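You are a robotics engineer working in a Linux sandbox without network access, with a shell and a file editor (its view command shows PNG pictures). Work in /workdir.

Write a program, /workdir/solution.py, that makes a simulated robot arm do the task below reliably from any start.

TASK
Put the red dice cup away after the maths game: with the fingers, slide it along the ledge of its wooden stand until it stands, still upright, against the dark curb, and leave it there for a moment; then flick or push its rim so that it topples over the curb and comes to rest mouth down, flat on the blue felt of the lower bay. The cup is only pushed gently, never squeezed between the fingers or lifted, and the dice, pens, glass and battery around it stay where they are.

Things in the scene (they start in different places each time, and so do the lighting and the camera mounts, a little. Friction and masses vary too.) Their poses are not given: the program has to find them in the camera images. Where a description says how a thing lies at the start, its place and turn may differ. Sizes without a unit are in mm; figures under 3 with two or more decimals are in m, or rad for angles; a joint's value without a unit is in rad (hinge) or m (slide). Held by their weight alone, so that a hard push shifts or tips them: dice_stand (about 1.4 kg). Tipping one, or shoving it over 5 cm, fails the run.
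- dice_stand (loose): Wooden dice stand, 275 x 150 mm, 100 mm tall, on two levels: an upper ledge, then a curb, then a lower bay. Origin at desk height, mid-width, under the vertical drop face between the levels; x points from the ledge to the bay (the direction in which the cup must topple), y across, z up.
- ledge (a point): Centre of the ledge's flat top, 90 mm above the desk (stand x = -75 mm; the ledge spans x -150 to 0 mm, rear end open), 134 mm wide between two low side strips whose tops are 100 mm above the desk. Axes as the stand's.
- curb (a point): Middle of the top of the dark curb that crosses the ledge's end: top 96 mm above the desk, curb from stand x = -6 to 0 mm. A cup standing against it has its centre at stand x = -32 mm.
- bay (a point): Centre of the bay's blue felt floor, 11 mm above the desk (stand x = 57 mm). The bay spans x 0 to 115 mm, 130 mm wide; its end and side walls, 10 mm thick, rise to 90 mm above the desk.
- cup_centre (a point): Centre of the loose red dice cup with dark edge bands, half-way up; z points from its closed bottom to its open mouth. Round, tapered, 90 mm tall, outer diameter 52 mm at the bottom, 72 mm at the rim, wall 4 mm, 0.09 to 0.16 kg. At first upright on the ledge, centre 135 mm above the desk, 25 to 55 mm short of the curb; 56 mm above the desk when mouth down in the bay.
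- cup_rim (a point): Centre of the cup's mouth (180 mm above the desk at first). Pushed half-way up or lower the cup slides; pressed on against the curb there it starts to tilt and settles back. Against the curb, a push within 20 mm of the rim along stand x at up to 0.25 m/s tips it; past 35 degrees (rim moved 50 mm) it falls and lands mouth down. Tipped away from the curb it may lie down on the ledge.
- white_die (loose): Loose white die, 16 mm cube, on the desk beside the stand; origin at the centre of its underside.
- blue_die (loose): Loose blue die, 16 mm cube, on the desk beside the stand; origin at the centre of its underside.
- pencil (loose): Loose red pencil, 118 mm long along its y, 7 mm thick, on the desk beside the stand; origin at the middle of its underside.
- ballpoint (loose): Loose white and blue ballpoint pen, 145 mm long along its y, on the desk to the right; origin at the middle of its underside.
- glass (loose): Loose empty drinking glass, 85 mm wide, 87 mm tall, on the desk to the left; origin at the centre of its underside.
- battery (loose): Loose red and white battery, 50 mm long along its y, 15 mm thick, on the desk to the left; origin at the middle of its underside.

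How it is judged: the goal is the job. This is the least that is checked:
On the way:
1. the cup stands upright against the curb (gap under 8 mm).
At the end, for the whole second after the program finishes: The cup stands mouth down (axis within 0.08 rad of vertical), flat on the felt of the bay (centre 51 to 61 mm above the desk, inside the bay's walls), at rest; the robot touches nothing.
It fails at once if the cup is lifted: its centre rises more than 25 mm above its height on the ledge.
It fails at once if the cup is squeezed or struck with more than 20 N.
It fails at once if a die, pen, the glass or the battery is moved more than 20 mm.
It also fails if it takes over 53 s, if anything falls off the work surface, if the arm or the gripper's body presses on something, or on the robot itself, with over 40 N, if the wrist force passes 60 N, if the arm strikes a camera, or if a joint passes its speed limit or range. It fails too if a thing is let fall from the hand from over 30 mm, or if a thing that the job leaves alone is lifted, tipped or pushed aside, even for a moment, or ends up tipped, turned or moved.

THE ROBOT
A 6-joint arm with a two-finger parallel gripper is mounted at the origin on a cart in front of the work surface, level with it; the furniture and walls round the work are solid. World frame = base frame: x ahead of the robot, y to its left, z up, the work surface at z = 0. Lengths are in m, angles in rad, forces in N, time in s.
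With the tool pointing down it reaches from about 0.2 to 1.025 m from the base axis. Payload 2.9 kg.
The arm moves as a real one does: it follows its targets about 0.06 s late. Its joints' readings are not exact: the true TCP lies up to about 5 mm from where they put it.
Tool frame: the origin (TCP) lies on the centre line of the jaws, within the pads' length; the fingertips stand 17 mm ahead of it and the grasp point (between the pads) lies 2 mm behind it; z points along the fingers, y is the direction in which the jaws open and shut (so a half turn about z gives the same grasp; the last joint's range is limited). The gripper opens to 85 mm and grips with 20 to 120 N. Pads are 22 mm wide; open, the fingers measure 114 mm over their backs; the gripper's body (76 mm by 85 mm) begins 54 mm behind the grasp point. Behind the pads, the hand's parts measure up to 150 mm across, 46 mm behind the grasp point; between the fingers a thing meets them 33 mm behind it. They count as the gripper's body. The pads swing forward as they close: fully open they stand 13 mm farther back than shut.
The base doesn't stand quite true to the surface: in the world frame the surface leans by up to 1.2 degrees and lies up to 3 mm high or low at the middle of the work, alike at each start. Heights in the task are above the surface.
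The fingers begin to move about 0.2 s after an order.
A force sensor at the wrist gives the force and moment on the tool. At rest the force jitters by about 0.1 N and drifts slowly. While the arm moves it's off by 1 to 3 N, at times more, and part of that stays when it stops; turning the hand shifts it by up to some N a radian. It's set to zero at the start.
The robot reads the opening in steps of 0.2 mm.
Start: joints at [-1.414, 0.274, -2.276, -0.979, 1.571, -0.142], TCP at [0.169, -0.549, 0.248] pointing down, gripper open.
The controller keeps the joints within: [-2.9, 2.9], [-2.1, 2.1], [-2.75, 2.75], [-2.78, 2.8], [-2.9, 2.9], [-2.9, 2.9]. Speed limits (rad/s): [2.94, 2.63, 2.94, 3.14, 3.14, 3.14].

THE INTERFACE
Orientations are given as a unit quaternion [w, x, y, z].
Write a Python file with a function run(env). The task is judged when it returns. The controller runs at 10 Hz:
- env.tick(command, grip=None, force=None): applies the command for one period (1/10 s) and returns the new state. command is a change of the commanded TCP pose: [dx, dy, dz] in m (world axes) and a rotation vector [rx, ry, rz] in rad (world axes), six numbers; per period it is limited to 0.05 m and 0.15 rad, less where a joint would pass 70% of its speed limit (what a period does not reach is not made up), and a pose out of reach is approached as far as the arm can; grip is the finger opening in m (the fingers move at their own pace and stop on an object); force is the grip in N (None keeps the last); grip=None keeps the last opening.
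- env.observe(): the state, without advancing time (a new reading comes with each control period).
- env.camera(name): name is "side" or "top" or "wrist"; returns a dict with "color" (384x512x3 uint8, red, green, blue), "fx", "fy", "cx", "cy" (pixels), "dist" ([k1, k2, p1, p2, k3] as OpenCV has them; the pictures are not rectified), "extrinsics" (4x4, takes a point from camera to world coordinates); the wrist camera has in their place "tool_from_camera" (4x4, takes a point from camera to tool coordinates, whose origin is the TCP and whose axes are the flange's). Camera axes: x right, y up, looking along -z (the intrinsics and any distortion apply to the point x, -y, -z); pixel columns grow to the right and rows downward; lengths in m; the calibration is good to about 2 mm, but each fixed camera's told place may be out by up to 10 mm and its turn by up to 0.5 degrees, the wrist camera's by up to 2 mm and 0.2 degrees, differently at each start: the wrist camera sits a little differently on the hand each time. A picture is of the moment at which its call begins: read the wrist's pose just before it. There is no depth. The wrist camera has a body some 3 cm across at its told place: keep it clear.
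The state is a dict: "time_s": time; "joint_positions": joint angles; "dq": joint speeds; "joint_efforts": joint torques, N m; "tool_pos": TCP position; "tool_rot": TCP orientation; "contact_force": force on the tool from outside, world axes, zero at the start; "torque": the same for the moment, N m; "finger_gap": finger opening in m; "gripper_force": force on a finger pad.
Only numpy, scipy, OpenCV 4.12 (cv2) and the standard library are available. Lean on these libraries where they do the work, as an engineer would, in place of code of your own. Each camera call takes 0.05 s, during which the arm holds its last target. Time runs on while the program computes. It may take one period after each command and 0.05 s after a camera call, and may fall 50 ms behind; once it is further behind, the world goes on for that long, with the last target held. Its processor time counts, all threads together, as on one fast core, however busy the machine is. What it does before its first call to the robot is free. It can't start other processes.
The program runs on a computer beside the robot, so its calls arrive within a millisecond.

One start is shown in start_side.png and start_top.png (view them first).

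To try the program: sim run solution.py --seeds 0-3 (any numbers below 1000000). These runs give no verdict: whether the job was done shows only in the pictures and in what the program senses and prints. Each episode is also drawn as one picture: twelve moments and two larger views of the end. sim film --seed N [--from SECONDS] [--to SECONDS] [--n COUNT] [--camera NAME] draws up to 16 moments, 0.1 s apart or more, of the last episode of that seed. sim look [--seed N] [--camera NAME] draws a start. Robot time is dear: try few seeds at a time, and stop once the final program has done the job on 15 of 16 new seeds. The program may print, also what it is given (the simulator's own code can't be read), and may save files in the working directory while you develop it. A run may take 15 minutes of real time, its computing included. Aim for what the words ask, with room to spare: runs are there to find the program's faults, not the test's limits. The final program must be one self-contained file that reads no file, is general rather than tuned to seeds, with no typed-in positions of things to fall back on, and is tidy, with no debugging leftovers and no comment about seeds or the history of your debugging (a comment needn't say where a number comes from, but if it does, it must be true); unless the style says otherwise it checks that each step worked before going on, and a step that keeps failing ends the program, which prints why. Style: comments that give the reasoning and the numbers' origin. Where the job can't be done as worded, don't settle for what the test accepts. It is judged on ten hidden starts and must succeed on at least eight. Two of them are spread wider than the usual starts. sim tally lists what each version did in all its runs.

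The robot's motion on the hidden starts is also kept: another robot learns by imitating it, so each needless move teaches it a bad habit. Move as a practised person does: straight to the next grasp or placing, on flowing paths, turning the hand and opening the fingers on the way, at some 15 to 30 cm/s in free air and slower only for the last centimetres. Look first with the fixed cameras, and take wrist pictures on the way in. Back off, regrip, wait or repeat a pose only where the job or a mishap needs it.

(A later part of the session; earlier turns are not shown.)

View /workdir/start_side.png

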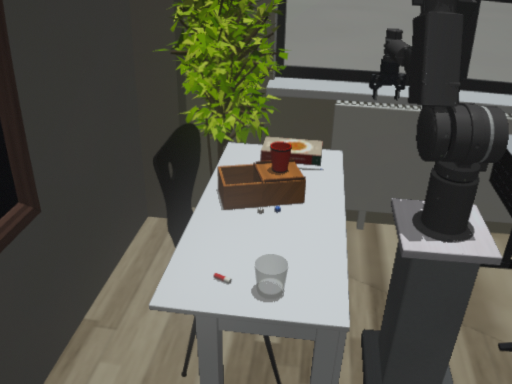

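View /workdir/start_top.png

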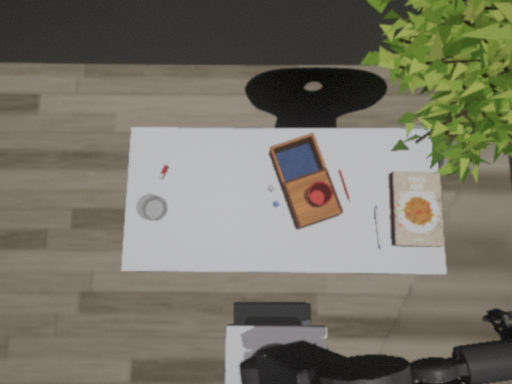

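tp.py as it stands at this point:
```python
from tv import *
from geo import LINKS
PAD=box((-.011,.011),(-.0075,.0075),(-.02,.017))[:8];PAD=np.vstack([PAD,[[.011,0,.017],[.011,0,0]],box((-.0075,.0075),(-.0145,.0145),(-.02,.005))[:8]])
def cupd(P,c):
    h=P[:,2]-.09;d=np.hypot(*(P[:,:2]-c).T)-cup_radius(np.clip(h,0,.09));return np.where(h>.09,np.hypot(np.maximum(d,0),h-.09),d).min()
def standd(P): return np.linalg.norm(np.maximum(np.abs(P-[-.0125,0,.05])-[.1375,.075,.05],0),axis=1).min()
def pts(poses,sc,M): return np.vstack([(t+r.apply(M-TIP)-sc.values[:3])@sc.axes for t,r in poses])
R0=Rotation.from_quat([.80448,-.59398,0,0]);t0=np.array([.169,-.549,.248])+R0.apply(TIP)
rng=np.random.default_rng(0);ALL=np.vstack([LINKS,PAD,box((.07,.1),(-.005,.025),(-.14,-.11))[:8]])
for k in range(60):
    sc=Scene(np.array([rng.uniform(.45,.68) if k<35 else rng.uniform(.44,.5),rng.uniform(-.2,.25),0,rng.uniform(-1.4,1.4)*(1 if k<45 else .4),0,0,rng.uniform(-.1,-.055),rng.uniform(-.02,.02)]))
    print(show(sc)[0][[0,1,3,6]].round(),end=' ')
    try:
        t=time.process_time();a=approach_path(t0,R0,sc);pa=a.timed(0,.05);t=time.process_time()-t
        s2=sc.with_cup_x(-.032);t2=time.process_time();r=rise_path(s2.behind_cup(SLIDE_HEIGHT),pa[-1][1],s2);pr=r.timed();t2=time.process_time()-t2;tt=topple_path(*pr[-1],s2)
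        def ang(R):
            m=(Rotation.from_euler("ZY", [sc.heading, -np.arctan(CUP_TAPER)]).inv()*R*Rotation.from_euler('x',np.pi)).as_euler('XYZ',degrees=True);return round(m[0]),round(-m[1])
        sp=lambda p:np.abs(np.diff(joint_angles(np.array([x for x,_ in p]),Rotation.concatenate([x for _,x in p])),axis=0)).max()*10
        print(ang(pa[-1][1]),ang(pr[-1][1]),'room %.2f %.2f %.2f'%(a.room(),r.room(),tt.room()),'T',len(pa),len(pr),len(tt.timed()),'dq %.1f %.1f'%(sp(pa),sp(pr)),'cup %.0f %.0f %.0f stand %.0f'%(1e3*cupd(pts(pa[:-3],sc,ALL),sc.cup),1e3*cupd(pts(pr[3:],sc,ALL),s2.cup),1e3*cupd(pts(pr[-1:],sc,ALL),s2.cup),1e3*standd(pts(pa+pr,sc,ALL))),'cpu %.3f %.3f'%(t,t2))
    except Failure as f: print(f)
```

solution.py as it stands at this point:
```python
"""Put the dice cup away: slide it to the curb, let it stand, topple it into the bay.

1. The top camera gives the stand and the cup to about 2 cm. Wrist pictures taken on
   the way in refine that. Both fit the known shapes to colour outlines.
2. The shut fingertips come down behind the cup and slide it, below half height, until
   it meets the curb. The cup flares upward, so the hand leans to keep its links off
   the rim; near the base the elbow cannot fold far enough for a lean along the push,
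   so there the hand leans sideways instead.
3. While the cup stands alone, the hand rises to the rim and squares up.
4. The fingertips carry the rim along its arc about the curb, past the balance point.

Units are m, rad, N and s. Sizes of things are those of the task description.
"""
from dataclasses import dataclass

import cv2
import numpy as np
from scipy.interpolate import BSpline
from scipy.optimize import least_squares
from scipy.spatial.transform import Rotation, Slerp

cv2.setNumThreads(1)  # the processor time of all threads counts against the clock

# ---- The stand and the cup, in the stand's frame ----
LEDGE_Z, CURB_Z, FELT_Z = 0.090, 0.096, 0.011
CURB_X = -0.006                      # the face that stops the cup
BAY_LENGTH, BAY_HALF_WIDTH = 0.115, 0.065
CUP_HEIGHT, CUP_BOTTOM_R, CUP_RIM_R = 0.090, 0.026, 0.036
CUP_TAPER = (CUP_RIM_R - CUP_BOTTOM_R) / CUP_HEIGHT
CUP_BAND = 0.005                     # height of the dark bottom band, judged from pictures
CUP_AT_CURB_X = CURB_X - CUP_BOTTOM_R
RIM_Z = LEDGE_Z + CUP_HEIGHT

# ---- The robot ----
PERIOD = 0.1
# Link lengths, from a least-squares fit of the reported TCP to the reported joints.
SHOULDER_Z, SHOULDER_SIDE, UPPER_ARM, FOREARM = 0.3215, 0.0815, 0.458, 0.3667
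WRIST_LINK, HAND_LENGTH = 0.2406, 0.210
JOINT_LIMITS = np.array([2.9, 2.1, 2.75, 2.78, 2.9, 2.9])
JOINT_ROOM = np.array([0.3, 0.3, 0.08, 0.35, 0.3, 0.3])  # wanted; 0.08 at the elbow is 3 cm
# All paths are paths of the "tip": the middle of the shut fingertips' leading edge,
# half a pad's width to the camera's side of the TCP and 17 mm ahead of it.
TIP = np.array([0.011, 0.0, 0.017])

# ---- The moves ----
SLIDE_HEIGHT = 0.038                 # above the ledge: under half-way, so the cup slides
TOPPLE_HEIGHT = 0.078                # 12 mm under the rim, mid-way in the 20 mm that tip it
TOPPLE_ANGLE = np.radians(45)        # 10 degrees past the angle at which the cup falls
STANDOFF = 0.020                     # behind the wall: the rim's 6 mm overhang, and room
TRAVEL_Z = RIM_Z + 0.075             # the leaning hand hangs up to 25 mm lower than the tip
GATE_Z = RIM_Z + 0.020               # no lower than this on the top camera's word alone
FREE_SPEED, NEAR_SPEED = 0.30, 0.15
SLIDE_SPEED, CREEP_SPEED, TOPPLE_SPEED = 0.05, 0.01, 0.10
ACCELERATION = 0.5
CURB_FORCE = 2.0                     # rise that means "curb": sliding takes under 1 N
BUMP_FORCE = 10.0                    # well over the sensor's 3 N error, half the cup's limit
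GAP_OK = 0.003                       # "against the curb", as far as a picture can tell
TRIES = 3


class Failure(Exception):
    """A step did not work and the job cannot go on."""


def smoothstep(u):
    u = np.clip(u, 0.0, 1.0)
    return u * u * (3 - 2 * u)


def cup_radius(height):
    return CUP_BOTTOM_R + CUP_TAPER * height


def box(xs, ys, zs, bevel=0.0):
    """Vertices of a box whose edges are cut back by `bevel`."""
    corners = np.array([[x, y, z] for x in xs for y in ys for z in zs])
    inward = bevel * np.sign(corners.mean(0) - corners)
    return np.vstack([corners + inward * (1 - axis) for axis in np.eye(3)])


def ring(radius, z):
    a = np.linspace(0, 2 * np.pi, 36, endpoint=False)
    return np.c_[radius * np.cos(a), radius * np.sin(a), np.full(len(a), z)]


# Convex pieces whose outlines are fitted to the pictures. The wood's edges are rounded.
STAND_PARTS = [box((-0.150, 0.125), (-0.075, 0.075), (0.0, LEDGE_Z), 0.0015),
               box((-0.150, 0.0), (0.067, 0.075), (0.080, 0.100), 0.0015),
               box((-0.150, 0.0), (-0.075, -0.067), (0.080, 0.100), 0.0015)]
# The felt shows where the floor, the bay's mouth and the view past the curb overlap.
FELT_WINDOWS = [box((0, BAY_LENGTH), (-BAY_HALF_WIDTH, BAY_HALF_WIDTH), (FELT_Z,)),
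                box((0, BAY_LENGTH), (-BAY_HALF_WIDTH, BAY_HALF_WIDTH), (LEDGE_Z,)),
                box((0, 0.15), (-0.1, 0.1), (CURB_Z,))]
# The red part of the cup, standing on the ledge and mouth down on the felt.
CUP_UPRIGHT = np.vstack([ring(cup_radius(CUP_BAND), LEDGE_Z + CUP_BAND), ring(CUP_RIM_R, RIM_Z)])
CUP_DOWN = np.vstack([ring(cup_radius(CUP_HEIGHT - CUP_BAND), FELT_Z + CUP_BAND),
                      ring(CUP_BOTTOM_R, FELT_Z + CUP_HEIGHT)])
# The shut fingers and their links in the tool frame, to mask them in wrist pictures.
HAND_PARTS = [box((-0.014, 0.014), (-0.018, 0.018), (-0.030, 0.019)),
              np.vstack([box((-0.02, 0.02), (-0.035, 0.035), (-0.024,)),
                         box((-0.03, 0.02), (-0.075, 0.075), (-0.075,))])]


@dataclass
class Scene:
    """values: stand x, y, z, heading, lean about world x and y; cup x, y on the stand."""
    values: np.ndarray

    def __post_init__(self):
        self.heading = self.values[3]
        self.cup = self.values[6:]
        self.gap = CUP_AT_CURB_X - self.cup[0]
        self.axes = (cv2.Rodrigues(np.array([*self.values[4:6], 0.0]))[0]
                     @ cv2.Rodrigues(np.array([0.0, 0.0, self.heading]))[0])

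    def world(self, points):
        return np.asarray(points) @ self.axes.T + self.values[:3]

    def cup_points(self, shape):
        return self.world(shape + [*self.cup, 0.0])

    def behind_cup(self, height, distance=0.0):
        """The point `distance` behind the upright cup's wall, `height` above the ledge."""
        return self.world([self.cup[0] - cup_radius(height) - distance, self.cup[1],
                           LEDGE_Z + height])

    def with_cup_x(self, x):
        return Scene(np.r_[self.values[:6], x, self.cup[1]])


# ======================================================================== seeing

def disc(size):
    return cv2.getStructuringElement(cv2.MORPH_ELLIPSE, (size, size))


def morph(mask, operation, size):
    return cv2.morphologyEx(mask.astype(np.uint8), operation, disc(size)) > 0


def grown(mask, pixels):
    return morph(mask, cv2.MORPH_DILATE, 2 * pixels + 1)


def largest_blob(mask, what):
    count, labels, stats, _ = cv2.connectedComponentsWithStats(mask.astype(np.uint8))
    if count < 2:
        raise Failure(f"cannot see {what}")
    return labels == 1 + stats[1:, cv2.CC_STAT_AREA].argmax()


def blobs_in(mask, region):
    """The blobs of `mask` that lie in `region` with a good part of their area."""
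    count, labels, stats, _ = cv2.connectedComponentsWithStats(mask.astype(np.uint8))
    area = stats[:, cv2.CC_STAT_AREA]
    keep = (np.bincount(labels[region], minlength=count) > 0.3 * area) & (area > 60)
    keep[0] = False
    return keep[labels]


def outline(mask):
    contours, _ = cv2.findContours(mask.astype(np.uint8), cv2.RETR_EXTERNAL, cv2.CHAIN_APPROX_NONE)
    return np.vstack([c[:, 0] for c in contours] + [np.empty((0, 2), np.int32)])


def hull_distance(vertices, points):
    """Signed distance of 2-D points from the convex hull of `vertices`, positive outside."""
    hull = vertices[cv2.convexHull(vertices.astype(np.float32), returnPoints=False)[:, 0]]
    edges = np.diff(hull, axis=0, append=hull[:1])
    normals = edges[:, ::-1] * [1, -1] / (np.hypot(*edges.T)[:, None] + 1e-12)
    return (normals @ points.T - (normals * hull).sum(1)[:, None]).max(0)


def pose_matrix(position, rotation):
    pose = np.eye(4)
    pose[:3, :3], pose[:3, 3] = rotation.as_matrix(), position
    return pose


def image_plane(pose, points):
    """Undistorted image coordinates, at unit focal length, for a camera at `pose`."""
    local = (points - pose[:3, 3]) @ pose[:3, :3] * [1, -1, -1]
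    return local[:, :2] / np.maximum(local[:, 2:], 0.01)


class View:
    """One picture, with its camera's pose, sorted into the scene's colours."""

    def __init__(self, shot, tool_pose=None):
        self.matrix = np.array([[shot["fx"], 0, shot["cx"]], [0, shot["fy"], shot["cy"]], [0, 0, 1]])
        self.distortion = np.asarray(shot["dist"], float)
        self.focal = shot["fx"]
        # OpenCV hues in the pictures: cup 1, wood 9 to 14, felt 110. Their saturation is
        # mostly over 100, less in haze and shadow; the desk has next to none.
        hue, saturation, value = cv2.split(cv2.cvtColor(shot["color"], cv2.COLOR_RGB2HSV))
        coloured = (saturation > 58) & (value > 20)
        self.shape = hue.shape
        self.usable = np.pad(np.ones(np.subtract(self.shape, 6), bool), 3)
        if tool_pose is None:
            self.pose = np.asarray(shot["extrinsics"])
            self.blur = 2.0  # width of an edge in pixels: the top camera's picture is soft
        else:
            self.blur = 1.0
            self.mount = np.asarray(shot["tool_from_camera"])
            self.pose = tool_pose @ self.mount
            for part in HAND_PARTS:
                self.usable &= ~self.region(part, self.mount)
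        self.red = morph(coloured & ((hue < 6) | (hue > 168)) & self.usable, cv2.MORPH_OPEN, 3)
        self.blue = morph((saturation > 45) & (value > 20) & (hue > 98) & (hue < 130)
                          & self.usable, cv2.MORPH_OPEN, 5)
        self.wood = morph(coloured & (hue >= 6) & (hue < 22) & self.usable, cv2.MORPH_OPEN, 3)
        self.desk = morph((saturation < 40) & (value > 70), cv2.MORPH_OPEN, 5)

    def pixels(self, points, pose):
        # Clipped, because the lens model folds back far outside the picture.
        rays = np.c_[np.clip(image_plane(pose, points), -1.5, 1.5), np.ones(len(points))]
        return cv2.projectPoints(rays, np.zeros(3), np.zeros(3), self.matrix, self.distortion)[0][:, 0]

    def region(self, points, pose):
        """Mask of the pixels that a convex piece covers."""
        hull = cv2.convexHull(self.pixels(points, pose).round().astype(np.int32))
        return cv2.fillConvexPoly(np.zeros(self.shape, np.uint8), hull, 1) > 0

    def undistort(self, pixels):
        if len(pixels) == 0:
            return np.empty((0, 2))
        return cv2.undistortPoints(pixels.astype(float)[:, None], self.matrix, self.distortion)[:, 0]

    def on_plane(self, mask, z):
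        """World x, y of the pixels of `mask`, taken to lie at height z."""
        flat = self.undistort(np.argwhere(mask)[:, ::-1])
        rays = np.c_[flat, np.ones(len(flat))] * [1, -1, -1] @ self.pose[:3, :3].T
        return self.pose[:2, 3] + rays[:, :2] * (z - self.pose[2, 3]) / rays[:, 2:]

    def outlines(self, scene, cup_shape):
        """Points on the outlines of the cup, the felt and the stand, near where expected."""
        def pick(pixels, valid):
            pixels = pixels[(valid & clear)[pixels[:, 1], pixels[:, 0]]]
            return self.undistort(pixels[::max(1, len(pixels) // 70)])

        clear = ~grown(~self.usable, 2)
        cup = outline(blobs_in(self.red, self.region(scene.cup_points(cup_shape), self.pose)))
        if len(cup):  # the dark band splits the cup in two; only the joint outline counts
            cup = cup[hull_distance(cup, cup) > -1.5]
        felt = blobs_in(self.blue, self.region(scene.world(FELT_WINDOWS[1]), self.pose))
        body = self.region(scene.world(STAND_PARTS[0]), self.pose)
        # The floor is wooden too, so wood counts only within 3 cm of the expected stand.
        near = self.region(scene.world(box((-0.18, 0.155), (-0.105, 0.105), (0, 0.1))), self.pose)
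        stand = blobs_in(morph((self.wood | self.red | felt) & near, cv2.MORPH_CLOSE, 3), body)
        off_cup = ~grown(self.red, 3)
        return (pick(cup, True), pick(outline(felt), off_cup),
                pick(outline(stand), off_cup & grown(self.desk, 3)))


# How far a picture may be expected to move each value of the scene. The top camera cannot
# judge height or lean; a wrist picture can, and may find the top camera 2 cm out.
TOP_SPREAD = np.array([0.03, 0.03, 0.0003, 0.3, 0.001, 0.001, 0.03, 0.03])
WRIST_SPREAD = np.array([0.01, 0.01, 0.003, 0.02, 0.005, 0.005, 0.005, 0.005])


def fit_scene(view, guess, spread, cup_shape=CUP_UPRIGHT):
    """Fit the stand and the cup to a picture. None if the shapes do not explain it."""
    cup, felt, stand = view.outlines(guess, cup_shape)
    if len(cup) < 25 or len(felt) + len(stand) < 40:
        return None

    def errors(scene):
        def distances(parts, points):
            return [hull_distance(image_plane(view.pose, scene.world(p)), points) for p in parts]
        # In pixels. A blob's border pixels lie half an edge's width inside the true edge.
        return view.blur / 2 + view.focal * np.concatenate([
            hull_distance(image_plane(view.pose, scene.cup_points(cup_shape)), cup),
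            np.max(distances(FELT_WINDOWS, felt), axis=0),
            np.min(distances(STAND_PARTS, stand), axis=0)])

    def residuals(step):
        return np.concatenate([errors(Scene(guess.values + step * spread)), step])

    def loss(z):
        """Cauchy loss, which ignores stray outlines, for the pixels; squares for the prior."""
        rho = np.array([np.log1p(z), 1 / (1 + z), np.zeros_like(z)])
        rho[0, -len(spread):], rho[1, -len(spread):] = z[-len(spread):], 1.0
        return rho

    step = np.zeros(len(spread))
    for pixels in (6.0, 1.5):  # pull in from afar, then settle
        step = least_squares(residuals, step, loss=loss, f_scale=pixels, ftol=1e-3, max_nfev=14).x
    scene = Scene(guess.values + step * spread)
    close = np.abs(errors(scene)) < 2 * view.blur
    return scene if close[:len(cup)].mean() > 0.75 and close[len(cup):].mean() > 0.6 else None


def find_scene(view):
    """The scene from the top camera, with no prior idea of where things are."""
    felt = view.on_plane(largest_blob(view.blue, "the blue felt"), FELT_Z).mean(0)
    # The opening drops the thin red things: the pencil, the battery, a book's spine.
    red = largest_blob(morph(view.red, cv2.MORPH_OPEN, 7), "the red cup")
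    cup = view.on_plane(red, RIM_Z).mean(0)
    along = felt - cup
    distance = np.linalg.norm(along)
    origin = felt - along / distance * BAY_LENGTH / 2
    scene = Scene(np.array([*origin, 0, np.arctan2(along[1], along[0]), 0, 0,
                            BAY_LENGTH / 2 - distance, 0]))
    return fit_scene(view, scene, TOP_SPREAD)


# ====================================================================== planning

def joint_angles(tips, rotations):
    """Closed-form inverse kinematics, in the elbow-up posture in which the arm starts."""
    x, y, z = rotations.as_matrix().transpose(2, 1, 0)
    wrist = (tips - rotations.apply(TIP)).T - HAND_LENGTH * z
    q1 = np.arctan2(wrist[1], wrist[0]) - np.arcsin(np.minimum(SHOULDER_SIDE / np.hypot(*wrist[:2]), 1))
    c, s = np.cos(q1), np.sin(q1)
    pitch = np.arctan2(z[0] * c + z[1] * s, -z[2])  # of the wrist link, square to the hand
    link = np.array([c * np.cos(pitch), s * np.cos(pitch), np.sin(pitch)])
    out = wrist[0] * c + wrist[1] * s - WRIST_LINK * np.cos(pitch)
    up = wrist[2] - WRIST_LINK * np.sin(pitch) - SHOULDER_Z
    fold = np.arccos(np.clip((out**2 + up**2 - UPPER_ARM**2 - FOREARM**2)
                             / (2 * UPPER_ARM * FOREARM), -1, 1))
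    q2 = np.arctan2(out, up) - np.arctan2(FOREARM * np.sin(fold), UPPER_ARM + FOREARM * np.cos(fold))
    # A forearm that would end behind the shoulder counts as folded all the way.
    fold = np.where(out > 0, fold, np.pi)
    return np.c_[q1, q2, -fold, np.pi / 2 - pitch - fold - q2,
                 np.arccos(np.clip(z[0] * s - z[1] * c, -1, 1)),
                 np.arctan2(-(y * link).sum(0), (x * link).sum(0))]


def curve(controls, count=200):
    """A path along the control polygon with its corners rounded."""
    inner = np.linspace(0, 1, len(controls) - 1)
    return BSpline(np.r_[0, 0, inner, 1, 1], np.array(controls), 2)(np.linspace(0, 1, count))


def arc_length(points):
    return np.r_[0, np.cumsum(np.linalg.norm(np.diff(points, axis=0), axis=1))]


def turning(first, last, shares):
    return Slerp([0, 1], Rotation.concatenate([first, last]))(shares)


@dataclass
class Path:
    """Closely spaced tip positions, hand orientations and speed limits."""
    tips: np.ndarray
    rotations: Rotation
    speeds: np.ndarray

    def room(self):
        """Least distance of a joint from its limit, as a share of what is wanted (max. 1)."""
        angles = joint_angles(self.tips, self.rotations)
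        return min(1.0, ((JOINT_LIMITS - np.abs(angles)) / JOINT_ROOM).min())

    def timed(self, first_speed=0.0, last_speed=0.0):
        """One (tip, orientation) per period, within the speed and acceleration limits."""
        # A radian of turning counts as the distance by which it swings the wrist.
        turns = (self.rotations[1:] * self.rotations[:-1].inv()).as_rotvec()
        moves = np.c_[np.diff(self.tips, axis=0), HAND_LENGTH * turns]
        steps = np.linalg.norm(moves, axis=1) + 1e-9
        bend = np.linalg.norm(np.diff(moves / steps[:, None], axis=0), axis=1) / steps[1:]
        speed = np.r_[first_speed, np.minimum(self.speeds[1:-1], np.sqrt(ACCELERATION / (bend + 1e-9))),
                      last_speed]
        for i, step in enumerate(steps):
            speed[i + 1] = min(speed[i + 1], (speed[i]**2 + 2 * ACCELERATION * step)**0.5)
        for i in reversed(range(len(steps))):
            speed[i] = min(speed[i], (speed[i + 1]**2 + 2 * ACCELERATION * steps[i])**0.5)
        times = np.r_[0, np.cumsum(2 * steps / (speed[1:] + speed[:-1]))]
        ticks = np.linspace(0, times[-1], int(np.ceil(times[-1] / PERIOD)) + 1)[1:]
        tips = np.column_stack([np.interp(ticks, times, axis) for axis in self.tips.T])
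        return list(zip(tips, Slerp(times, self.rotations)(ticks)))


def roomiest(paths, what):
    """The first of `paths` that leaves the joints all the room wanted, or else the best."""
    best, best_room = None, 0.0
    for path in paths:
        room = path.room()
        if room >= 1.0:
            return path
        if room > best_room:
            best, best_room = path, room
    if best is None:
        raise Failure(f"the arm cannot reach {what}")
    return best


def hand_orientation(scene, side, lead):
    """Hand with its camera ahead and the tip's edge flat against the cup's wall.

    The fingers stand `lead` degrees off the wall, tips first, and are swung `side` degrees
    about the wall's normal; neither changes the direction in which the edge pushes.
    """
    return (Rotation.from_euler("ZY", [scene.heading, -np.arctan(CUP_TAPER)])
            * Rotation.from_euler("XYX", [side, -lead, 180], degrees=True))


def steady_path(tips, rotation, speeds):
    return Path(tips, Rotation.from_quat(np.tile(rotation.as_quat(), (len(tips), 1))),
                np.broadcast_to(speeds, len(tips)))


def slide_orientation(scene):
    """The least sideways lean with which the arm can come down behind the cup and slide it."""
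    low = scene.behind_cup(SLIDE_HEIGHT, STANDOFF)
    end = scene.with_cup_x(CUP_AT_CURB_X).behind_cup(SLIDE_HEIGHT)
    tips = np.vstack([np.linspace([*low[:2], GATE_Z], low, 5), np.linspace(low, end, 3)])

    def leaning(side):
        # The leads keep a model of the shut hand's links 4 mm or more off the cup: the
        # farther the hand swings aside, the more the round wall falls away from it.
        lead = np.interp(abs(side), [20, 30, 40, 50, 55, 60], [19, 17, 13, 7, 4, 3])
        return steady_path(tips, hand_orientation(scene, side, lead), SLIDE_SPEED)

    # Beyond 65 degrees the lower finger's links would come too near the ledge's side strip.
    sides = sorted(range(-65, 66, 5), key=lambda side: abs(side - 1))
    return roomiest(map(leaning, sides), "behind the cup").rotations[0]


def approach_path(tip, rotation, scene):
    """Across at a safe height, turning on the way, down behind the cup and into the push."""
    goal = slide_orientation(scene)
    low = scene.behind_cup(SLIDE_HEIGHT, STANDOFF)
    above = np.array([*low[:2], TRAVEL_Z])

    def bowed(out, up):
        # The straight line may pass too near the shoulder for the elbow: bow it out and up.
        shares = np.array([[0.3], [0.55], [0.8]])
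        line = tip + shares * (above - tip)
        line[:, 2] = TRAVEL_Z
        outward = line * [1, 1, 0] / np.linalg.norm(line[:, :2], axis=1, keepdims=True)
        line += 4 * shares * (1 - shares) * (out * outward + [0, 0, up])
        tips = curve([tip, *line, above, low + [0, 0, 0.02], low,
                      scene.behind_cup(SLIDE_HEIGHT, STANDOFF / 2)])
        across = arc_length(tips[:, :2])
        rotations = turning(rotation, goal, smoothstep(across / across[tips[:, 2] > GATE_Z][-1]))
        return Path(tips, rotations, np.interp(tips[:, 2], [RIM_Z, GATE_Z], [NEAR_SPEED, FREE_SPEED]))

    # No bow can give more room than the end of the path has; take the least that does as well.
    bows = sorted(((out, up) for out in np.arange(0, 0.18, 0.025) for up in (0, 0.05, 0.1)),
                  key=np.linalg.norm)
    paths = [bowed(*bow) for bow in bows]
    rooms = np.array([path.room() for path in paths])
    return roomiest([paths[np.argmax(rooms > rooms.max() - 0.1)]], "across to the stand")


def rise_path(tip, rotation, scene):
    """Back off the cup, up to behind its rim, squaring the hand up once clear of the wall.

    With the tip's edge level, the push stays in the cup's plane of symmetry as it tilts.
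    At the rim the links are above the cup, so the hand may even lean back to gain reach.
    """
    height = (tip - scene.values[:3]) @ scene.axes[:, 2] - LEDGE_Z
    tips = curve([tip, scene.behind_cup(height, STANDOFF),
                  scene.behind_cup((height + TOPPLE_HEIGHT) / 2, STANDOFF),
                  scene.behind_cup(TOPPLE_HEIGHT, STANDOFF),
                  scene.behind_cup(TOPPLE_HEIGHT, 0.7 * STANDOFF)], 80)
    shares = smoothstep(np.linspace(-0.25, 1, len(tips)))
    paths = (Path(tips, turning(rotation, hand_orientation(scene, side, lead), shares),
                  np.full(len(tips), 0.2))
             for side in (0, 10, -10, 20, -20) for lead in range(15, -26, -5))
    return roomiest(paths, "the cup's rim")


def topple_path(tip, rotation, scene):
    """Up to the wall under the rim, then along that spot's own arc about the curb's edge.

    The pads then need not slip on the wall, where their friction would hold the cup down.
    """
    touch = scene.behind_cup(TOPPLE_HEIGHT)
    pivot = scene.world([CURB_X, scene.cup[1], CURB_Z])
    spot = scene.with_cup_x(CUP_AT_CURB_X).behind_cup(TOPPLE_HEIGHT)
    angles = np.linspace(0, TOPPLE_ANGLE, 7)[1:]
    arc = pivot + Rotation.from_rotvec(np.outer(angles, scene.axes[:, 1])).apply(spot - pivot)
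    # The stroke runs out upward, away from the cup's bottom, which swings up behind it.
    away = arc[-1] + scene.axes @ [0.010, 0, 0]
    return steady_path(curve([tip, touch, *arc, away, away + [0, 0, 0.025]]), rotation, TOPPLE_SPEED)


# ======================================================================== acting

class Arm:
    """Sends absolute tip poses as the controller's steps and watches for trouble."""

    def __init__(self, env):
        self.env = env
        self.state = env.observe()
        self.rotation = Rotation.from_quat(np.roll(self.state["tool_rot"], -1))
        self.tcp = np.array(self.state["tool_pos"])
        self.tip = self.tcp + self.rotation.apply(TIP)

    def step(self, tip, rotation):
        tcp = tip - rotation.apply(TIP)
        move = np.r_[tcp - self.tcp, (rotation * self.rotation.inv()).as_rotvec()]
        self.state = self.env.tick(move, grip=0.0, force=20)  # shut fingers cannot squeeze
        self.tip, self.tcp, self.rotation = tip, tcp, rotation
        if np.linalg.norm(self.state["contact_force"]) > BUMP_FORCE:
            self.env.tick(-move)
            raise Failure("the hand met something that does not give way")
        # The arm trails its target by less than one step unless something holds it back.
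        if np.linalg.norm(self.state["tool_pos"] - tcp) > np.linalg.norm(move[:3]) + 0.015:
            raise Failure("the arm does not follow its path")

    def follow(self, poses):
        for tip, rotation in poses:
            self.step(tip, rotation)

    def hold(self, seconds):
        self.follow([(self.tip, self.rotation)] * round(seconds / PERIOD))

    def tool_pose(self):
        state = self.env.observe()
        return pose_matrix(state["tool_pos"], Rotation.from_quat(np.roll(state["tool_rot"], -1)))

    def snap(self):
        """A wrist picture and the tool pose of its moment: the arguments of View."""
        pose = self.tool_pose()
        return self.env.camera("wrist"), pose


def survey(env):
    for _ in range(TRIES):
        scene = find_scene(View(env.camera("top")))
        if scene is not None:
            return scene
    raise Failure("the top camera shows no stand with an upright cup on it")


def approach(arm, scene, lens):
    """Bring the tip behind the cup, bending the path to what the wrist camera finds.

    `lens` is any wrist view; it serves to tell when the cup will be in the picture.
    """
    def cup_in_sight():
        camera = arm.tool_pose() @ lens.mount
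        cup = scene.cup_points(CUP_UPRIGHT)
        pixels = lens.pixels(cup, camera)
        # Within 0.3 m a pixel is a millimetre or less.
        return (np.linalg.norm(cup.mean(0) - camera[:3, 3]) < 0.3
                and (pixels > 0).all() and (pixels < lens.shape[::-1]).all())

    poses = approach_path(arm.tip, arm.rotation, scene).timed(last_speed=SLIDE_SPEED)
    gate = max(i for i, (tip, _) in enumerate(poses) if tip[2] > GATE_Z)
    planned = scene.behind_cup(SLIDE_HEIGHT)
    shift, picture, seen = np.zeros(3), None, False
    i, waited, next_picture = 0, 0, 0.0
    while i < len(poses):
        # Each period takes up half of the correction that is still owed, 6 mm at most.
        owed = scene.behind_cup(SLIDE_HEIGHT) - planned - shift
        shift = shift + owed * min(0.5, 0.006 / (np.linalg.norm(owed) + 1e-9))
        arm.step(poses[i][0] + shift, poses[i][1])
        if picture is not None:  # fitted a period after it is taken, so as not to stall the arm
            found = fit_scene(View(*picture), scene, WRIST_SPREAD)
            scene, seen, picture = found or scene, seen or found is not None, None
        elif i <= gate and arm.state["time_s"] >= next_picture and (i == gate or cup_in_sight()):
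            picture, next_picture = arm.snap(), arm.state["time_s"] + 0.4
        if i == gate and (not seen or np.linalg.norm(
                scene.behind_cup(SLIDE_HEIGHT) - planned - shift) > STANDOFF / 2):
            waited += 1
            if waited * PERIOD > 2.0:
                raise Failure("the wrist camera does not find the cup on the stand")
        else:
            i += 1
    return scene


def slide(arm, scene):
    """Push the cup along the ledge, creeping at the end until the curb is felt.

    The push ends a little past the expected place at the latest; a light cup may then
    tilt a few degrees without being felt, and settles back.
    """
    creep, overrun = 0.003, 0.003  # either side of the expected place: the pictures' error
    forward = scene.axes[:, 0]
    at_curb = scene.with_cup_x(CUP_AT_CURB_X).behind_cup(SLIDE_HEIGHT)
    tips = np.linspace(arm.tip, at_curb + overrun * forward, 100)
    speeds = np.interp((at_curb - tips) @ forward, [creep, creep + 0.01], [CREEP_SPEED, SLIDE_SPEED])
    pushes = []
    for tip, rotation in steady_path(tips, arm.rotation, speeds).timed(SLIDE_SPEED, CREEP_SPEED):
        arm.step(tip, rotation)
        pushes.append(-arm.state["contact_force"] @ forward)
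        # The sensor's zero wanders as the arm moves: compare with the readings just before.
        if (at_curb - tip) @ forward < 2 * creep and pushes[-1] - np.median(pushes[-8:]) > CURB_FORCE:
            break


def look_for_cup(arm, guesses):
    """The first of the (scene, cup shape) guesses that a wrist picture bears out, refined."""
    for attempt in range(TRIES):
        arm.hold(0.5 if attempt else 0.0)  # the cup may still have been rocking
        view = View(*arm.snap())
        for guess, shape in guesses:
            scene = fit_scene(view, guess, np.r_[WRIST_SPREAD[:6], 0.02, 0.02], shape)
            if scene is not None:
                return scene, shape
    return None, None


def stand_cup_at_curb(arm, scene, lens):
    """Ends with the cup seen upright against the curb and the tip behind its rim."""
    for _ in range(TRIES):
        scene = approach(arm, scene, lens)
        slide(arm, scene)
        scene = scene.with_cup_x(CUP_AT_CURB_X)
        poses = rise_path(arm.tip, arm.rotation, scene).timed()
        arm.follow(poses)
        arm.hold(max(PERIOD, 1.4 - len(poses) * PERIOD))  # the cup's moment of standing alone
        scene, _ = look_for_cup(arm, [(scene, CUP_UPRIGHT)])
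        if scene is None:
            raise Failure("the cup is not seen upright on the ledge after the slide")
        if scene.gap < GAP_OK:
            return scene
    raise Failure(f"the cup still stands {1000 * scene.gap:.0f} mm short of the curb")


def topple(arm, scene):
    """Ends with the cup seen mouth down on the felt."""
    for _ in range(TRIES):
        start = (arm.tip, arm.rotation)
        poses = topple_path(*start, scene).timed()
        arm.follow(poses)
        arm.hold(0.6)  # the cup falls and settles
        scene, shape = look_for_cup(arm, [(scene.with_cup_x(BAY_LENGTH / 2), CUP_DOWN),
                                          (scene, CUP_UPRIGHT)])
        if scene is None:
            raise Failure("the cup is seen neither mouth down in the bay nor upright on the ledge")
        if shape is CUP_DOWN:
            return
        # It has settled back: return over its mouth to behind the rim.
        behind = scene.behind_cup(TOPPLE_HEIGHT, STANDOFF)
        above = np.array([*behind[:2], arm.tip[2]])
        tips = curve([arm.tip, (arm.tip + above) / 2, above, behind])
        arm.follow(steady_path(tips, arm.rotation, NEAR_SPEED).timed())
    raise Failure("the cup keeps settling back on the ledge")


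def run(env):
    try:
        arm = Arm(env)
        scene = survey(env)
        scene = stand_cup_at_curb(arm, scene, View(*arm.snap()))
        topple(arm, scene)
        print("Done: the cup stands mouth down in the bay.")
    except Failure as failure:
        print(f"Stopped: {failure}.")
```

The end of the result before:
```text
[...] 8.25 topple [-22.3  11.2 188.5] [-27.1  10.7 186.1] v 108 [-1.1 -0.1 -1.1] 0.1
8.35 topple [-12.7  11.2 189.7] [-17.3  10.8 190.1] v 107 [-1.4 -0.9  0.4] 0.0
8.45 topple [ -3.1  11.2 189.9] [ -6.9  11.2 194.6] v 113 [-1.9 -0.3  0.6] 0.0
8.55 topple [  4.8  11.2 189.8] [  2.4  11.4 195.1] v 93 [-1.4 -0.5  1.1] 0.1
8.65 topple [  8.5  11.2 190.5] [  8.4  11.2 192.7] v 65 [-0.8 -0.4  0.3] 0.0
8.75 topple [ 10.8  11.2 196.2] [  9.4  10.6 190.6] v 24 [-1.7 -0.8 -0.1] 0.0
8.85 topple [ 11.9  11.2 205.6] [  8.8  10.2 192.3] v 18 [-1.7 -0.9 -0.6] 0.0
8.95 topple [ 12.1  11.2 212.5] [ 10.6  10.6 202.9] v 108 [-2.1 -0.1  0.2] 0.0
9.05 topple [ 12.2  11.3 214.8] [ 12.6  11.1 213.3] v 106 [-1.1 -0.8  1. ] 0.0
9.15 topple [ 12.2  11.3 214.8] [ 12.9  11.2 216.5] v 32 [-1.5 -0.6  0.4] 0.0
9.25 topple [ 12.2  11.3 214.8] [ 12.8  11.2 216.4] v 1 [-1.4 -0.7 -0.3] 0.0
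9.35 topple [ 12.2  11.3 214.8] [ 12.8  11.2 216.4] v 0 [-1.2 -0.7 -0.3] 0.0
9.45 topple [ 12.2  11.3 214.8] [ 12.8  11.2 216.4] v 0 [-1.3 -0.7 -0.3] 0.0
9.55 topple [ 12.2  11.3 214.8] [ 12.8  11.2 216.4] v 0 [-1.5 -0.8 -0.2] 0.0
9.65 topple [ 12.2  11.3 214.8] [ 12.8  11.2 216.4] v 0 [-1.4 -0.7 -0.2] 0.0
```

```bash
cd /workdir; python3 - <<'E'
s=open('solution.py').read()
def between(a,b,new):
    global s
    i=s.index(a);j=s.index(b,i);s=s[:i]+new+s[j:]
def rep(a,b):
    global s
    assert s.count(a)==1,a
    s=s.replace(a,b)
rep('''        self.axes = (cv2''','''        # The rim fits the bay up to 29 mm off the centre line. A cup more than 12 mm off is
        # slid a little inward: `aim` is the angle of the push from the stand's x axis.
        excess = self.cup[1] - np.clip(self.cup[1], -0.012, 0.012)
        self.aim = np.clip(-excess / self.gap, -0.2, 0.2) if self.gap > 0.012 else 0.0
        self.axes = (cv2''')
between('''        return self.world([self.cup[0] - cup_radius(height)''','    def with_cup_x','''        back = (cup_radius(height) + distance) * np.array([np.cos(self.aim), np.sin(self.aim)])
        return self.world([*(self.cup - back), LEDGE_Z + height])

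    def slide_end(self, distance=0.0):
        """The point `distance` short of where the tip is when the cup meets the curb."""
        return self.behind_cup(SLIDE_HEIGHT, distance - self.gap / np.cos(self.aim))

''')
rep("[scene.heading, -np.arctan","[scene.heading + scene.aim, -np.arctan")
rep("if room > best_room:","if room > best_room + 0.05:  # later paths are longer and must earn it")
between("def slide_orientation","def topple_path",'''def slide_leans(scene):
    """The hand orientations, by sideways lean, that best reach down behind the cup and slide it."""
    low = scene.behind_cup(SLIDE_HEIGHT, STANDOFF)
    tips = np.vstack([np.linspace([*low[:2], TRAVEL_Z], low, 5), np.linspace(low, scene.slide_end(), 3)])
    leans, rooms = {}, {}
    # Beyond 65 degrees the lower finger's links would come too near the ledge's side strip.
    for side in range(-65, 66, 5):
        # The leads keep a model of the shut hand's links about 4 mm off the cup: the
        # farther the hand swings aside, the more the round wall falls away from it.
        lead = np.interp(abs(side), [20, 30, 40, 50, 55, 60], [19, 17, 13, 7, 4, 3])
        leans[side] = hand_orientation(scene, side, lead)
        rooms[side] = steady_path(tips, leans[side], SLIDE_SPEED).room()
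    return {side: leans[side] for side in leans if rooms[side] > max(rooms.values()) - 0.05}


def approach_path(tip, rotation, scene):
    """Across at a safe height, turning on the way, down behind the cup and into the push."""
    low = scene.behind_cup(SLIDE_HEIGHT, STANDOFF)
    above = np.array([*low[:2], TRAVEL_Z])
    leans = slide_leans(scene)

    def bowed(side, out, up):
        # The straight line may pass too near the shoulder for the elbow: bow it out and up.
        shares = np.array([[0.3], [0.55], [0.8]])
        line = tip + shares * (above - tip)
        line[:, 2] = TRAVEL_Z
        outward = line * [1, 1, 0] / np.linalg.norm(line[:, :2], axis=1, keepdims=True)
        line += 4 * shares * (1 - shares) * (out * outward + [0, 0, up])
        tips = curve([tip, *line, above, low + [0, 0, 0.02], low,
                      scene.behind_cup(SLIDE_HEIGHT, STANDOFF / 2)])
        across = arc_length(tips[:, :2])
        turned = smoothstep(across / across[tips[:, 2] > GATE_Z][-1])
        return Path(tips, turning(rotation, leans[side], turned),
                    np.interp(tips[:, 2], [RIM_Z, GATE_Z], [NEAR_SPEED, FREE_SPEED]))

    def detour(choice):
        # The wrist's swing, plus the length that a bow b adds to a line L: 8 b^2 / 3 L.
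        side, out, up = choice
        return (HAND_LENGTH * np.radians(abs(side))
                + 8 * (out**2 + up**2) / (3 * np.linalg.norm(above - tip)))

    choices = sorted(product(leans, np.arange(0, 0.16, 0.03), (0, 0.05, 0.1)), key=detour)
    return roomiest((bowed(*choice) for choice in choices), "behind the cup")


def climb_path(tip, low_rotation, high_rotation, scene):
    """From the slide's height back off the cup and up behind its rim, turning once clear."""
    heights = np.linspace(SLIDE_HEIGHT, TOPPLE_HEIGHT, 3)
    tips = curve([tip, *(scene.behind_cup(height, STANDOFF) for height in heights),
                  scene.behind_cup(TOPPLE_HEIGHT, 0.8 * STANDOFF)], 80)
    turned = smoothstep(np.linspace(-0.25, 1, len(tips)))
    return Path(tips, turning(low_rotation, high_rotation, turned), np.full(len(tips), CLIMB_SPEED))


def rise_path(tip, rotation, scene):
    """The climb that ends with the hand as square to the stand as the arm's reach allows.

    With the tip's edge level, the push stays in the cup's plane of symmetry as it tilts.
    At the rim the links are above the cup, so the hand may even lean back to gain reach.
    """
    return roomiest((climb_path(tip, rotation, hand_orientation(scene, side, lead), scene)
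                     for side in (0, 10, -10, 20, -20) for lead in range(15, -26, -5)),
                    "the cup's rim")


''')
between("    # The stroke runs out upward","\n\n\n# ====",'''    # The stroke follows through forward and up, above the sweep of the falling cup.
    follow_through = arc[-1] + np.array([[0.015, 0, 0], [0.030, 0, 0.012]]) @ scene.axes.T
    return steady_path(curve([tip, touch, *arc, *follow_through]), rotation, TOPPLE_SPEED)''')
rep("from dataclasses import dataclass\n","from dataclasses import dataclass\nfrom itertools import product\n")
rep("FREE_SPEED, NEAR_SPEED = 0.30, 0.15","FREE_SPEED, CLIMB_SPEED, NEAR_SPEED = 0.30, 0.20, 0.15")
rep("0.05, 0.01, 0.10","0.05, 0.007, 0.10")
between("CURB_FORCE =","BUMP_FORCE",'''# Rises in force that mean "curb". While the cup slides, the wrist's reading wanders by
# about 0.5 N and the pad reads a steady 0.2 N or so.
CURB_FORCES = np.array([1.5, 0.5])   # wrist, pad
''')
between("def slide(arm","def look_for_cup",'''def slide(arm, scene):
    """Push the cup along the ledge, creeping at the end until the curb is felt.

    The push ends a little past the expected place at the latest; a light cup may then
    tilt a few degrees without being felt, and settles back.
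    """
    creep, overrun = 0.002, 0.006  # before and after the expected place: the pictures' error
    tips = np.linspace(arm.tip, scene.slide_end(-overrun), 100)
    forward = (scene.slide_end() - scene.slide_end(creep)) / creep
    speeds = np.where((scene.slide_end(creep) - tips) @ forward > 0, SLIDE_SPEED, CREEP_SPEED)
    forces = []
    for tip, rotation in steady_path(tips, arm.rotation, speeds).timed(SLIDE_SPEED, CREEP_SPEED):
        arm.step(tip, rotation)
        forces.append([-arm.state["contact_force"] @ forward, arm.state["gripper_force"]])
        # The sensor's zero wanders as the arm moves: compare with the readings just before.
        rise = forces[-1] - np.median(forces[-7:], axis=0)
        if (scene.slide_end() - tip) @ forward < overrun and (rise > CURB_FORCES).any():
            break


''')
between("def stand_cup_at_curb","def topple(arm",'''def stand_cup_at_curb(arm, scene):
    """Ends with the cup seen upright against the curb and the tip behind its rim."""
    lean = arm.rotation
    for attempt in range(TRIES):
        if attempt:  # the cup stands short: back down the way the hand came up
            up = climb_path(scene.behind_cup(SLIDE_HEIGHT, STANDOFF / 2), lean, arm.rotation, scene)
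            arm.follow(Path(up.tips[::-1], up.rotations[::-1], up.speeds).timed(last_speed=SLIDE_SPEED))
        slide(arm, scene)
        scene = scene.with_cup_x(CUP_AT_CURB_X)
        poses = rise_path(arm.tip, arm.rotation, scene).timed(at_least=MOMENT)
        arm.follow(poses)
        scene, _ = look_for_cup(arm, [(scene, CUP_UPRIGHT)])
        if scene is None:
            raise Failure("the cup is not seen upright on the ledge after the slide")
        if scene.gap < GAP_OK:
            return scene
    raise Failure(f"the cup still stands {1000 * scene.gap:.0f} mm short of the curb")


''')
rep("        poses = rise_path(arm.tip, arm.rotation, scene).timed(at_least=MOMENT)\n        arm.follow(poses)\n","        arm.follow(rise_path(arm.tip, arm.rotation, scene).timed(at_least=MOMENT))\n")
rep('''        start = (arm.tip, arm.rotation)
        poses = topple_path(*start, scene).timed()
        arm.follow(poses)
        arm.hold(0.6)''','''        arm.follow(topple_path(arm.tip, arm.rotation, scene).timed())
        arm.hold(0.7)''')
rep("def timed(self, first_speed=0.0, last_speed=0.0):","def timed(self, first_speed=0.0, last_speed=0.0, at_least=0.0):")
rep('''within the speed and acceleration limits."""''','''within the limits and lasting `at_least` seconds."""''')
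rep("int(np.ceil(times[-1] / PERIOD))","int(np.ceil(max(times[-1], at_least) / PERIOD))")
rep("TRIES = 3","MOMENT = 1.5                         # the cup stands alone this long while the hand rises\nTRIES = 3")
rep('''        return Scene(np.r_[self.values[:6], x, self.cup[1]])''','''        """The scene once the cup has gone on, in the push's direction, to stand x."""
        return Scene(np.r_[self.values[:6], x, self.cup[1] + (x - self.cup[0]) * np.tan(self.aim)])''')
rep("        scene = stand_cup_at_curb(arm, scene, View(*arm.snap()))\n","        scene = approach(arm, scene)\n        scene = stand_cup_at_curb(arm, scene)\n")
between("def approach(arm","    def cup_in_sight",'''def approach(arm, scene):
    """Bring the tip behind the cup, bending the path to what the wrist camera finds."""
    lens = View(*arm.snap())  # only for its calibration, to tell when the cup comes into sight

''')
open('solution.py','w').write(s)
E
sed -i 's/s2.behind_cup(SLIDE_HEIGHT)/sc.slide_end()/' tp.py; OPENBLAS_NUM_THREADS=1 python3 tp.py | tail -32; cat solution.py harness.py > dev.py; for s in 20 16 25 36 2; do sim run dev.py --seeds $s; done
```

```text
[577.  67.  56. -93.] (0, 19) (0, 15) room 1.00 1.00 1.00 T 40 9 15 dq 1.0 0.7 cup 15 16 16 stand 19 cpu 0.007 0.001
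[ 659. -181.   52.  -81.] (-1, 19) (0, 15) room 1.00 1.00 1.00 T 37 9 15 dq 0.9 0.4 cup 15 16 16 stand 19 cpu 0.008 0.001
[452. -36. -68. -71.] (-20, 19) (0, -25) room 1.00 1.00 1.00 T 37 16 15 dq 0.9 0.9 cup 15 10 10 stand 16 cpu 0.011 0.004
[612. 225. -60. -61.] (5, 19) (0, 15) room 1.00 1.00 1.00 T 45 10 15 dq 0.8 0.8 cup 15 16 16 stand 19 cpu 0.017 0.001
[538.  -7.  -2. -56.] (55, 4) (0, -15) room 1.00 1.00 1.00 T 37 18 15 dq 1.0 0.9 cup 14 13 13 stand 19 cpu 0.006 0.004
[521. -79.  58. -60.] (0, 19) (0, 15) room 1.00 1.00 1.00 T 38 9 15 dq 1.0 0.5 cup 15 16 16 stand 19 cpu 0.008 0.001
[529. 248. -30. -92.] (-6, 19) (0, 15) room 1.00 1.00 1.00 T 46 9 15 dq 0.8 0.3 cup 15 16 16 stand 18 cpu 0.049 0.001
[489. 101.  74. -58.] (10, 19) (0, -5) room 1.00 1.00 1.00 T 42 12 15 dq 0.9 0.8 cup 15 16 16 stand 17 cpu 0.007 0.003
[492. -89. -58. -70.] (-20, 19) (0, -10) room 1.00 1.00 1.00 T 36 14 15 dq 1.0 0.9 cup 15 14 14 stand 16 cpu 0.010 0.003
[450. -22.  66. -75.] (10, 19) (10, 15) room 1.00 1.00 1.00 T 38 9 15 dq 1.0 0.5 cup 15 16 16 stand 17 cpu 0.007 0.005
[452.  37.   4. -96.] the arm cannot reach behind the cup
[ 474. -197.   44.  -56.] (0, 19) (0, 15) room 1.00 1.00 1.00 T 34 9 15 dq 1.1 0.5 cup 15 16 16 stand 19 cpu 0.006 0.001
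[ 459. -116.   28.  -91.] (30, 17) (0, -20) room 1.00 1.00 1.00 T 33 16 15 dq 1.1 0.8 cup 15 12 12 stand 16 cpu 0.006 0.004
[476. 233. -69. -78.] (0, 19) (0, 15) room 1.00 1.00 1.00 T 46 9 15 dq 1.1 0.3 cup 15 16 16 stand 19 cpu 0.018 0.001
[451. -25. -70. -67.] (-17, 21) (0, -25) room 1.00 1.00 1.00 T 37 17 15 dq 1.1 0.8 cup 15 10 10 stand 16 cpu 0.014 0.004
[464. 193.  -4. -59.] (-50, 7) (0, -15) room 1.00 1.00 1.00 T 43 17 15 dq 0.9 0.9 cup 14 13 13 stand 18 cpu 0.041 0.004
[ 495. -143.  -68.  -97.] (-11, 19) (0, 5) room 1.00 1.00 1.00 T 35 11 15 dq 1.0 0.7 cup 15 16 16 stand 17 cpu 0.011 0.002
[478.  23. -22. -70.] (-50, 7) (0, -20) room 1.00 1.00 1.00 T 38 18 15 dq 0.9 0.8 cup 14 12 12 stand 18 cpu 0.019 0.004
[483.   7.   0. -64.] (56, -2) (0, -20) room 1.00 1.00 1.00 T 37 18 15 dq 0.9 0.9 cup 14 11 12 stand 19 cpu 0.006 0.004
[ 475. -111.   20.  -78.] (37, 19) (0, -20) room 1.00 1.00 1.00 T 33 17 15 dq 1.0 0.8 cup 15 12 12 stand 17 cpu 0.006 0.004
[451. 233.  19. -78.] the arm cannot reach behind the cup
[476.  95.  27. -97.] (50, 8) (0, -20) room 1.00 1.00 1.00 T 39 18 15 dq 0.9 0.8 cup 14 12 12 stand 18 cpu 0.006 0.004
[463. -54.  32. -65.] (30, 17) (0, -25) room 1.00 1.00 1.00 T 35 17 15 dq 1.0 0.8 cup 15 10 10 stand 16 cpu 0.007 0.005
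[465. 195. -27. -68.] (-25, 18) (0, -5) room 1.00 1.00 1.00 T 44 14 15 dq 1.0 0.8 cup 15 16 16 stand 16 cpu 0.040 0.003
[488. -55.  19. -90.] (40, 13) (0, -15) room 1.00 1.00 1.00 T 35 16 15 dq 0.9 0.8 cup 14 13 13 stand 17 cpu 0.007 0.004
[465.  44. -25. -82.] (-58, 11) (0, -20) room 1.00 1.00 1.00 T 39 19 15 dq 1.1 0.8 cup 14 12 12 stand 15 cpu 0.022 0.004
[485. 183. -23. -68.] (-30, 16) (0, -5) room 1.00 1.00 1.00 T 43 14 15 dq 0.9 0.9 cup 15 16 16 stand 16 cpu 0.039 0.003
[499. 180.  -5. -56.] (-38, 8) (0, -10) room 1.00 1.00 1.00 T 43 15 15 dq 0.9 0.9 cup 15 14 14 stand 17 cpu 0.039 0.003
[470. 139.  27. -79.] (54, 7) (0, -20) room 1.00 1.00 1.00 T 40 18 15 dq 0.9 0.8 cup 14 12 12 stand 19 cpu 0.006 0.004
[482. -68.  17. -74.] (37, 12) (0, -20) room 1.00 1.00 1.00 T 35 16 15 dq 0.9 0.8 cup 14 12 12 stand 17 cpu 0.007 0.004
[ 463. -167.   -2.  -81.] (45, 10) (0, -15) room 1.00 1.00 1.00 T 32 17 15 dq 0.9 0.8 cup 14 13 13 stand 18 cpu 0.006 0.004
[ 475. -145.   28.  -69.] (24, 19) (0, -15) room 1.00 1.00 1.00 T 33 15 15 dq 1.0 0.8 cup 15 13 13 stand 16 cpu 0.006 0.004
seed 20: ran (11.3 s)
  peaks (forces smoothed over 0.04 s; joint_speed as a share of its limit): {'wrist_N': 3.6, 'joint_speed': 0.3}
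  printed:
    t 0.00   [526.4  70.4   0.1   3.2  -0.   -0.  -83.1 -14.3] [414.2  48.6 128.1]
    t 2.70 approach  [532.2  80.4  -1.5   3.2  -0.2  -0.  -84.5 -16.2] [418.8  55.8 126.6]
    t 3.15 approach  [532.5  80.3  -1.8   3.1   0.4  -0.1 -84.3 -14.3] [418.9  57.6 125.9]
    t 7.70 after_slide  [531.2  81.2  -0.8   3.3   0.1  -0.2 -31.6  -8.1] [469.5  69.3 127. ]
    t 9.95 topple down [531.5  81.   -1.4   3.5   0.3  -0.1  62.4  10.3] [562.8  92.6 126.7]
    Done: the cup stands mouth down in the bay.
    key 532_65
    slide [60.4 -0.7  1.1] [1.7 1.5 1.6 1.8 1.7 1.8 1.5 2.3 2.3 1.9 2.4 2.  2.  2.  2.1 2.3 5.9]
    topple [ 0.1 14.9 -0.1] [1.6 2.3 1.5 1.5 2.5 2.2 1.4 1.9 1.8 1.8 2.4 1.8 1.2 1.5 0.8 1.2 1.4 1.2 1.3 1.3 1.  1.3]
seed 20 drawn, picture: /workdir/pics/film_7_20.png
1 run
seed 16: ran (11.45 s)
  peaks (forces smoothed over 0.04 s; joint_speed as a share of its limit): {'wrist_N': 5.59, 'joint_speed': 0.39}
  printed:
    t 0.00   [ 532.6 -116.     0.   -21.5   -0.    -0.  -101.2   15.8] [416.7 -51.7 128. ]
    t 2.60 approach  [ 538.1 -105.8   -1.4  -21.1   -0.5    0.2  -99.3   12.2] [422.2 -46.6 126.5]
    t 7.85 after_slide  [ 540.4 -107.3   -0.7  -20.9   -0.    -0.2  -32.1   10.4] [485.4 -75.3 127.1]
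    t 10.10 topple down [ 540.2 -108.    -1.4  -20.7    0.1   -0.5   67.4   -6.1] [ 571.8 -127.2  126.8]
    Done: the cup stands mouth down in the bay.
    key 541_-114
    slide [-55.5  -1.5  -1.6] [-0.4 -0.9 -0.4  0.5  0.1  0.6 -0.  -0.1 -0.5  0.3  0.7 -0.7 -0.6 -0.3 -0.2 -0.4 -0.3 -0.3 -0.2 -0.1 -0.3  0.   0.2  5. ]
    topple [-0.1  5.1  0.5] [-0.4  0.  -1.1 -0.1  1.3  0.2 -0.2 -0.8 -0.9 -1.  -0.9 -0.6 -0.1 -0.7 -0.9 -0.4 -0.5 -0.2 -0.5 -0.5 -0.5 -0.8]
seed 16 drawn, picture: /workdir/pics/film_8_16.png
1 run
seed 25: ran (10.1 s)
  peaks (forces smoothed over 0.04 s; joint_speed as a share of its limit): {'wrist_N': 4.25, 'joint_speed': 0.35}
  printed:
    t 0.00   [ 582.  -158.9   -0.1  -17.7    0.     0.   -61.3   -3. ] [ 494.  -134.   127.9]
    t 2.30 approach  [ 595.9 -156.6   -0.8  -18.2    0.2   -0.3  -64.2   -3.7] [ 504.3 -131.1  126.7]
    t 2.75 approach  [ 596.  -157.    -0.4  -18.1    0.1   -0.6  -64.    -3.6] [ 504.  -131.4  126.7]
    t 6.50 after_slide  [ 594.3 -156.    -1.9  -17.7   -0.3   -0.9  -28.8   -4.6] [ 534.5 -141.7  125. ]
    t 8.75 topple down [ 594.7 -157.    -2.6  -17.7   -0.3   -0.5   58.2   -4.4] [ 619.  -168.9  125.7]
    Done: the cup stands mouth down in the bay.
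    key 592_-162
    slide [50.1 -6.9 -0.1] [ 0.  -0.1  0.4  0.4  0.3  0.1  0.7  0.3 -0.3  1.3  0.7  3.3]
    topple [ -0.1 -10.2  -0.4] [ 0.2  0.8  0.2  0.8  0.8  0.3  0.1  0.7  0.9  0.3 -0.2 -0.   0.5 -0.5 -0.9  0.   0.2  0.2  0.2  0.2  0.1  0.1]
seed 25 drawn, picture: /workdir/pics/film_9_25.png
1 run
seed 36: ran (10.2 s)
  peaks (forces smoothed over 0.04 s; joint_speed as a share of its limit): {'wrist_N': 17.19, 'joint_speed': 0.3}
  printed:
    t 0.00   [ 494.1 -112.1    0.   -13.3   -0.     0.   -67.8   -2.2] [398.2 -91.8 128. ]
    t 2.20 approach  [ 505.4 -108.2   -3.7  -13.5    0.4   -0.2  -69.4   -2. ] [407.5 -87.8 124.1]
    t 2.65 approach  [ 505.4 -108.1   -2.9  -13.4   -0.    -0.3  -69.2   -3.4] [407.3 -88.3 124.6]
    t 6.60 after_slide  [ 502.9 -108.4   -2.2  -12.9   -0.1   -0.4  -31.4   -6.5] [ 440.4 -100.7  125.4]
    t 8.85 topple down [ 508.7 -110.6   -3.1  -12.5    0.1   -0.2   66.3    9. ] [ 545.3 -109.8  125.1]
    Done: the cup stands mouth down in the bay.
    key 499_-115
    slide [60.2 -2.9 -0.2] [-0.2 -0.1  0.4  0.4  0.7  0.3  0.7  0.  -0.2  0.3  4.5]
    topple [ 0.1 19.8 -0.2] [ 0.3  0.8  4.9  1.5  3.   0.1  0.4 -0.5 -0.2  0.6  0.3  0.1 -0.2 -0.2 -1.1  0.  -0.1 -0.2 -0.1 -0.2 -0.2 -0. ]
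seed 36 drawn, picture: /workdir/pics/film_10_36.png
1 run
seed 2: ran (11.5 s)
  peaks (forces smoothed over 0.04 s; joint_speed as a share of its limit): {'wrist_N': 4.57, 'joint_speed': 0.27}
  printed:
    t 0.00   [615.1  28.1   0.  -56.2  -0.   -0.  -85.8  -9. ] [543.1 119.5 128. ]
    t 3.00 approach  [605.9  29.1  -4.4 -55.6  -0.    0.  -85.5  -7. ] [534.7 120.7 123.6]
    t 3.45 approach  [606.2  28.6  -4.9 -56.   -0.1   0.  -84.9  -8.5] [534.7 119.5 122.9]
    t 7.90 after_slide  [605.7  29.   -3.3 -56.2  -0.7  -0.2 -27.9 -14.4] [560.8  70.8 124.1]
    t 10.15 topple down [605.9  27.6  -2.9 -55.8   0.1   0.1  65.  -27.3] [603.  -16.6 125. ]
    Done: the cup stands mouth down in the bay.
    key 617_22
    slide [ -0.1 -19.    0. ] [-0.   0.3  1.2  0.6  0.3  0.7  0.6  0.9  0.1  0.7  1.   1.3  0.6  0.8  0.7  0.6  0.5  0.5  0.9  0.7  1.1  5. ]
    topple [ -0.  -15.    0.2] [ 0.5  0.1  0.5  1.   0.7  0.6  0.  -0.   0.6  0.6 -0.  -0.8  0.4 -0.1 -0.3  0.1  0.2  0.2  0.2  0.4  0.2  0.2]
seed 2 drawn, picture: /workdir/pics/film_11_2.png
1 run
```

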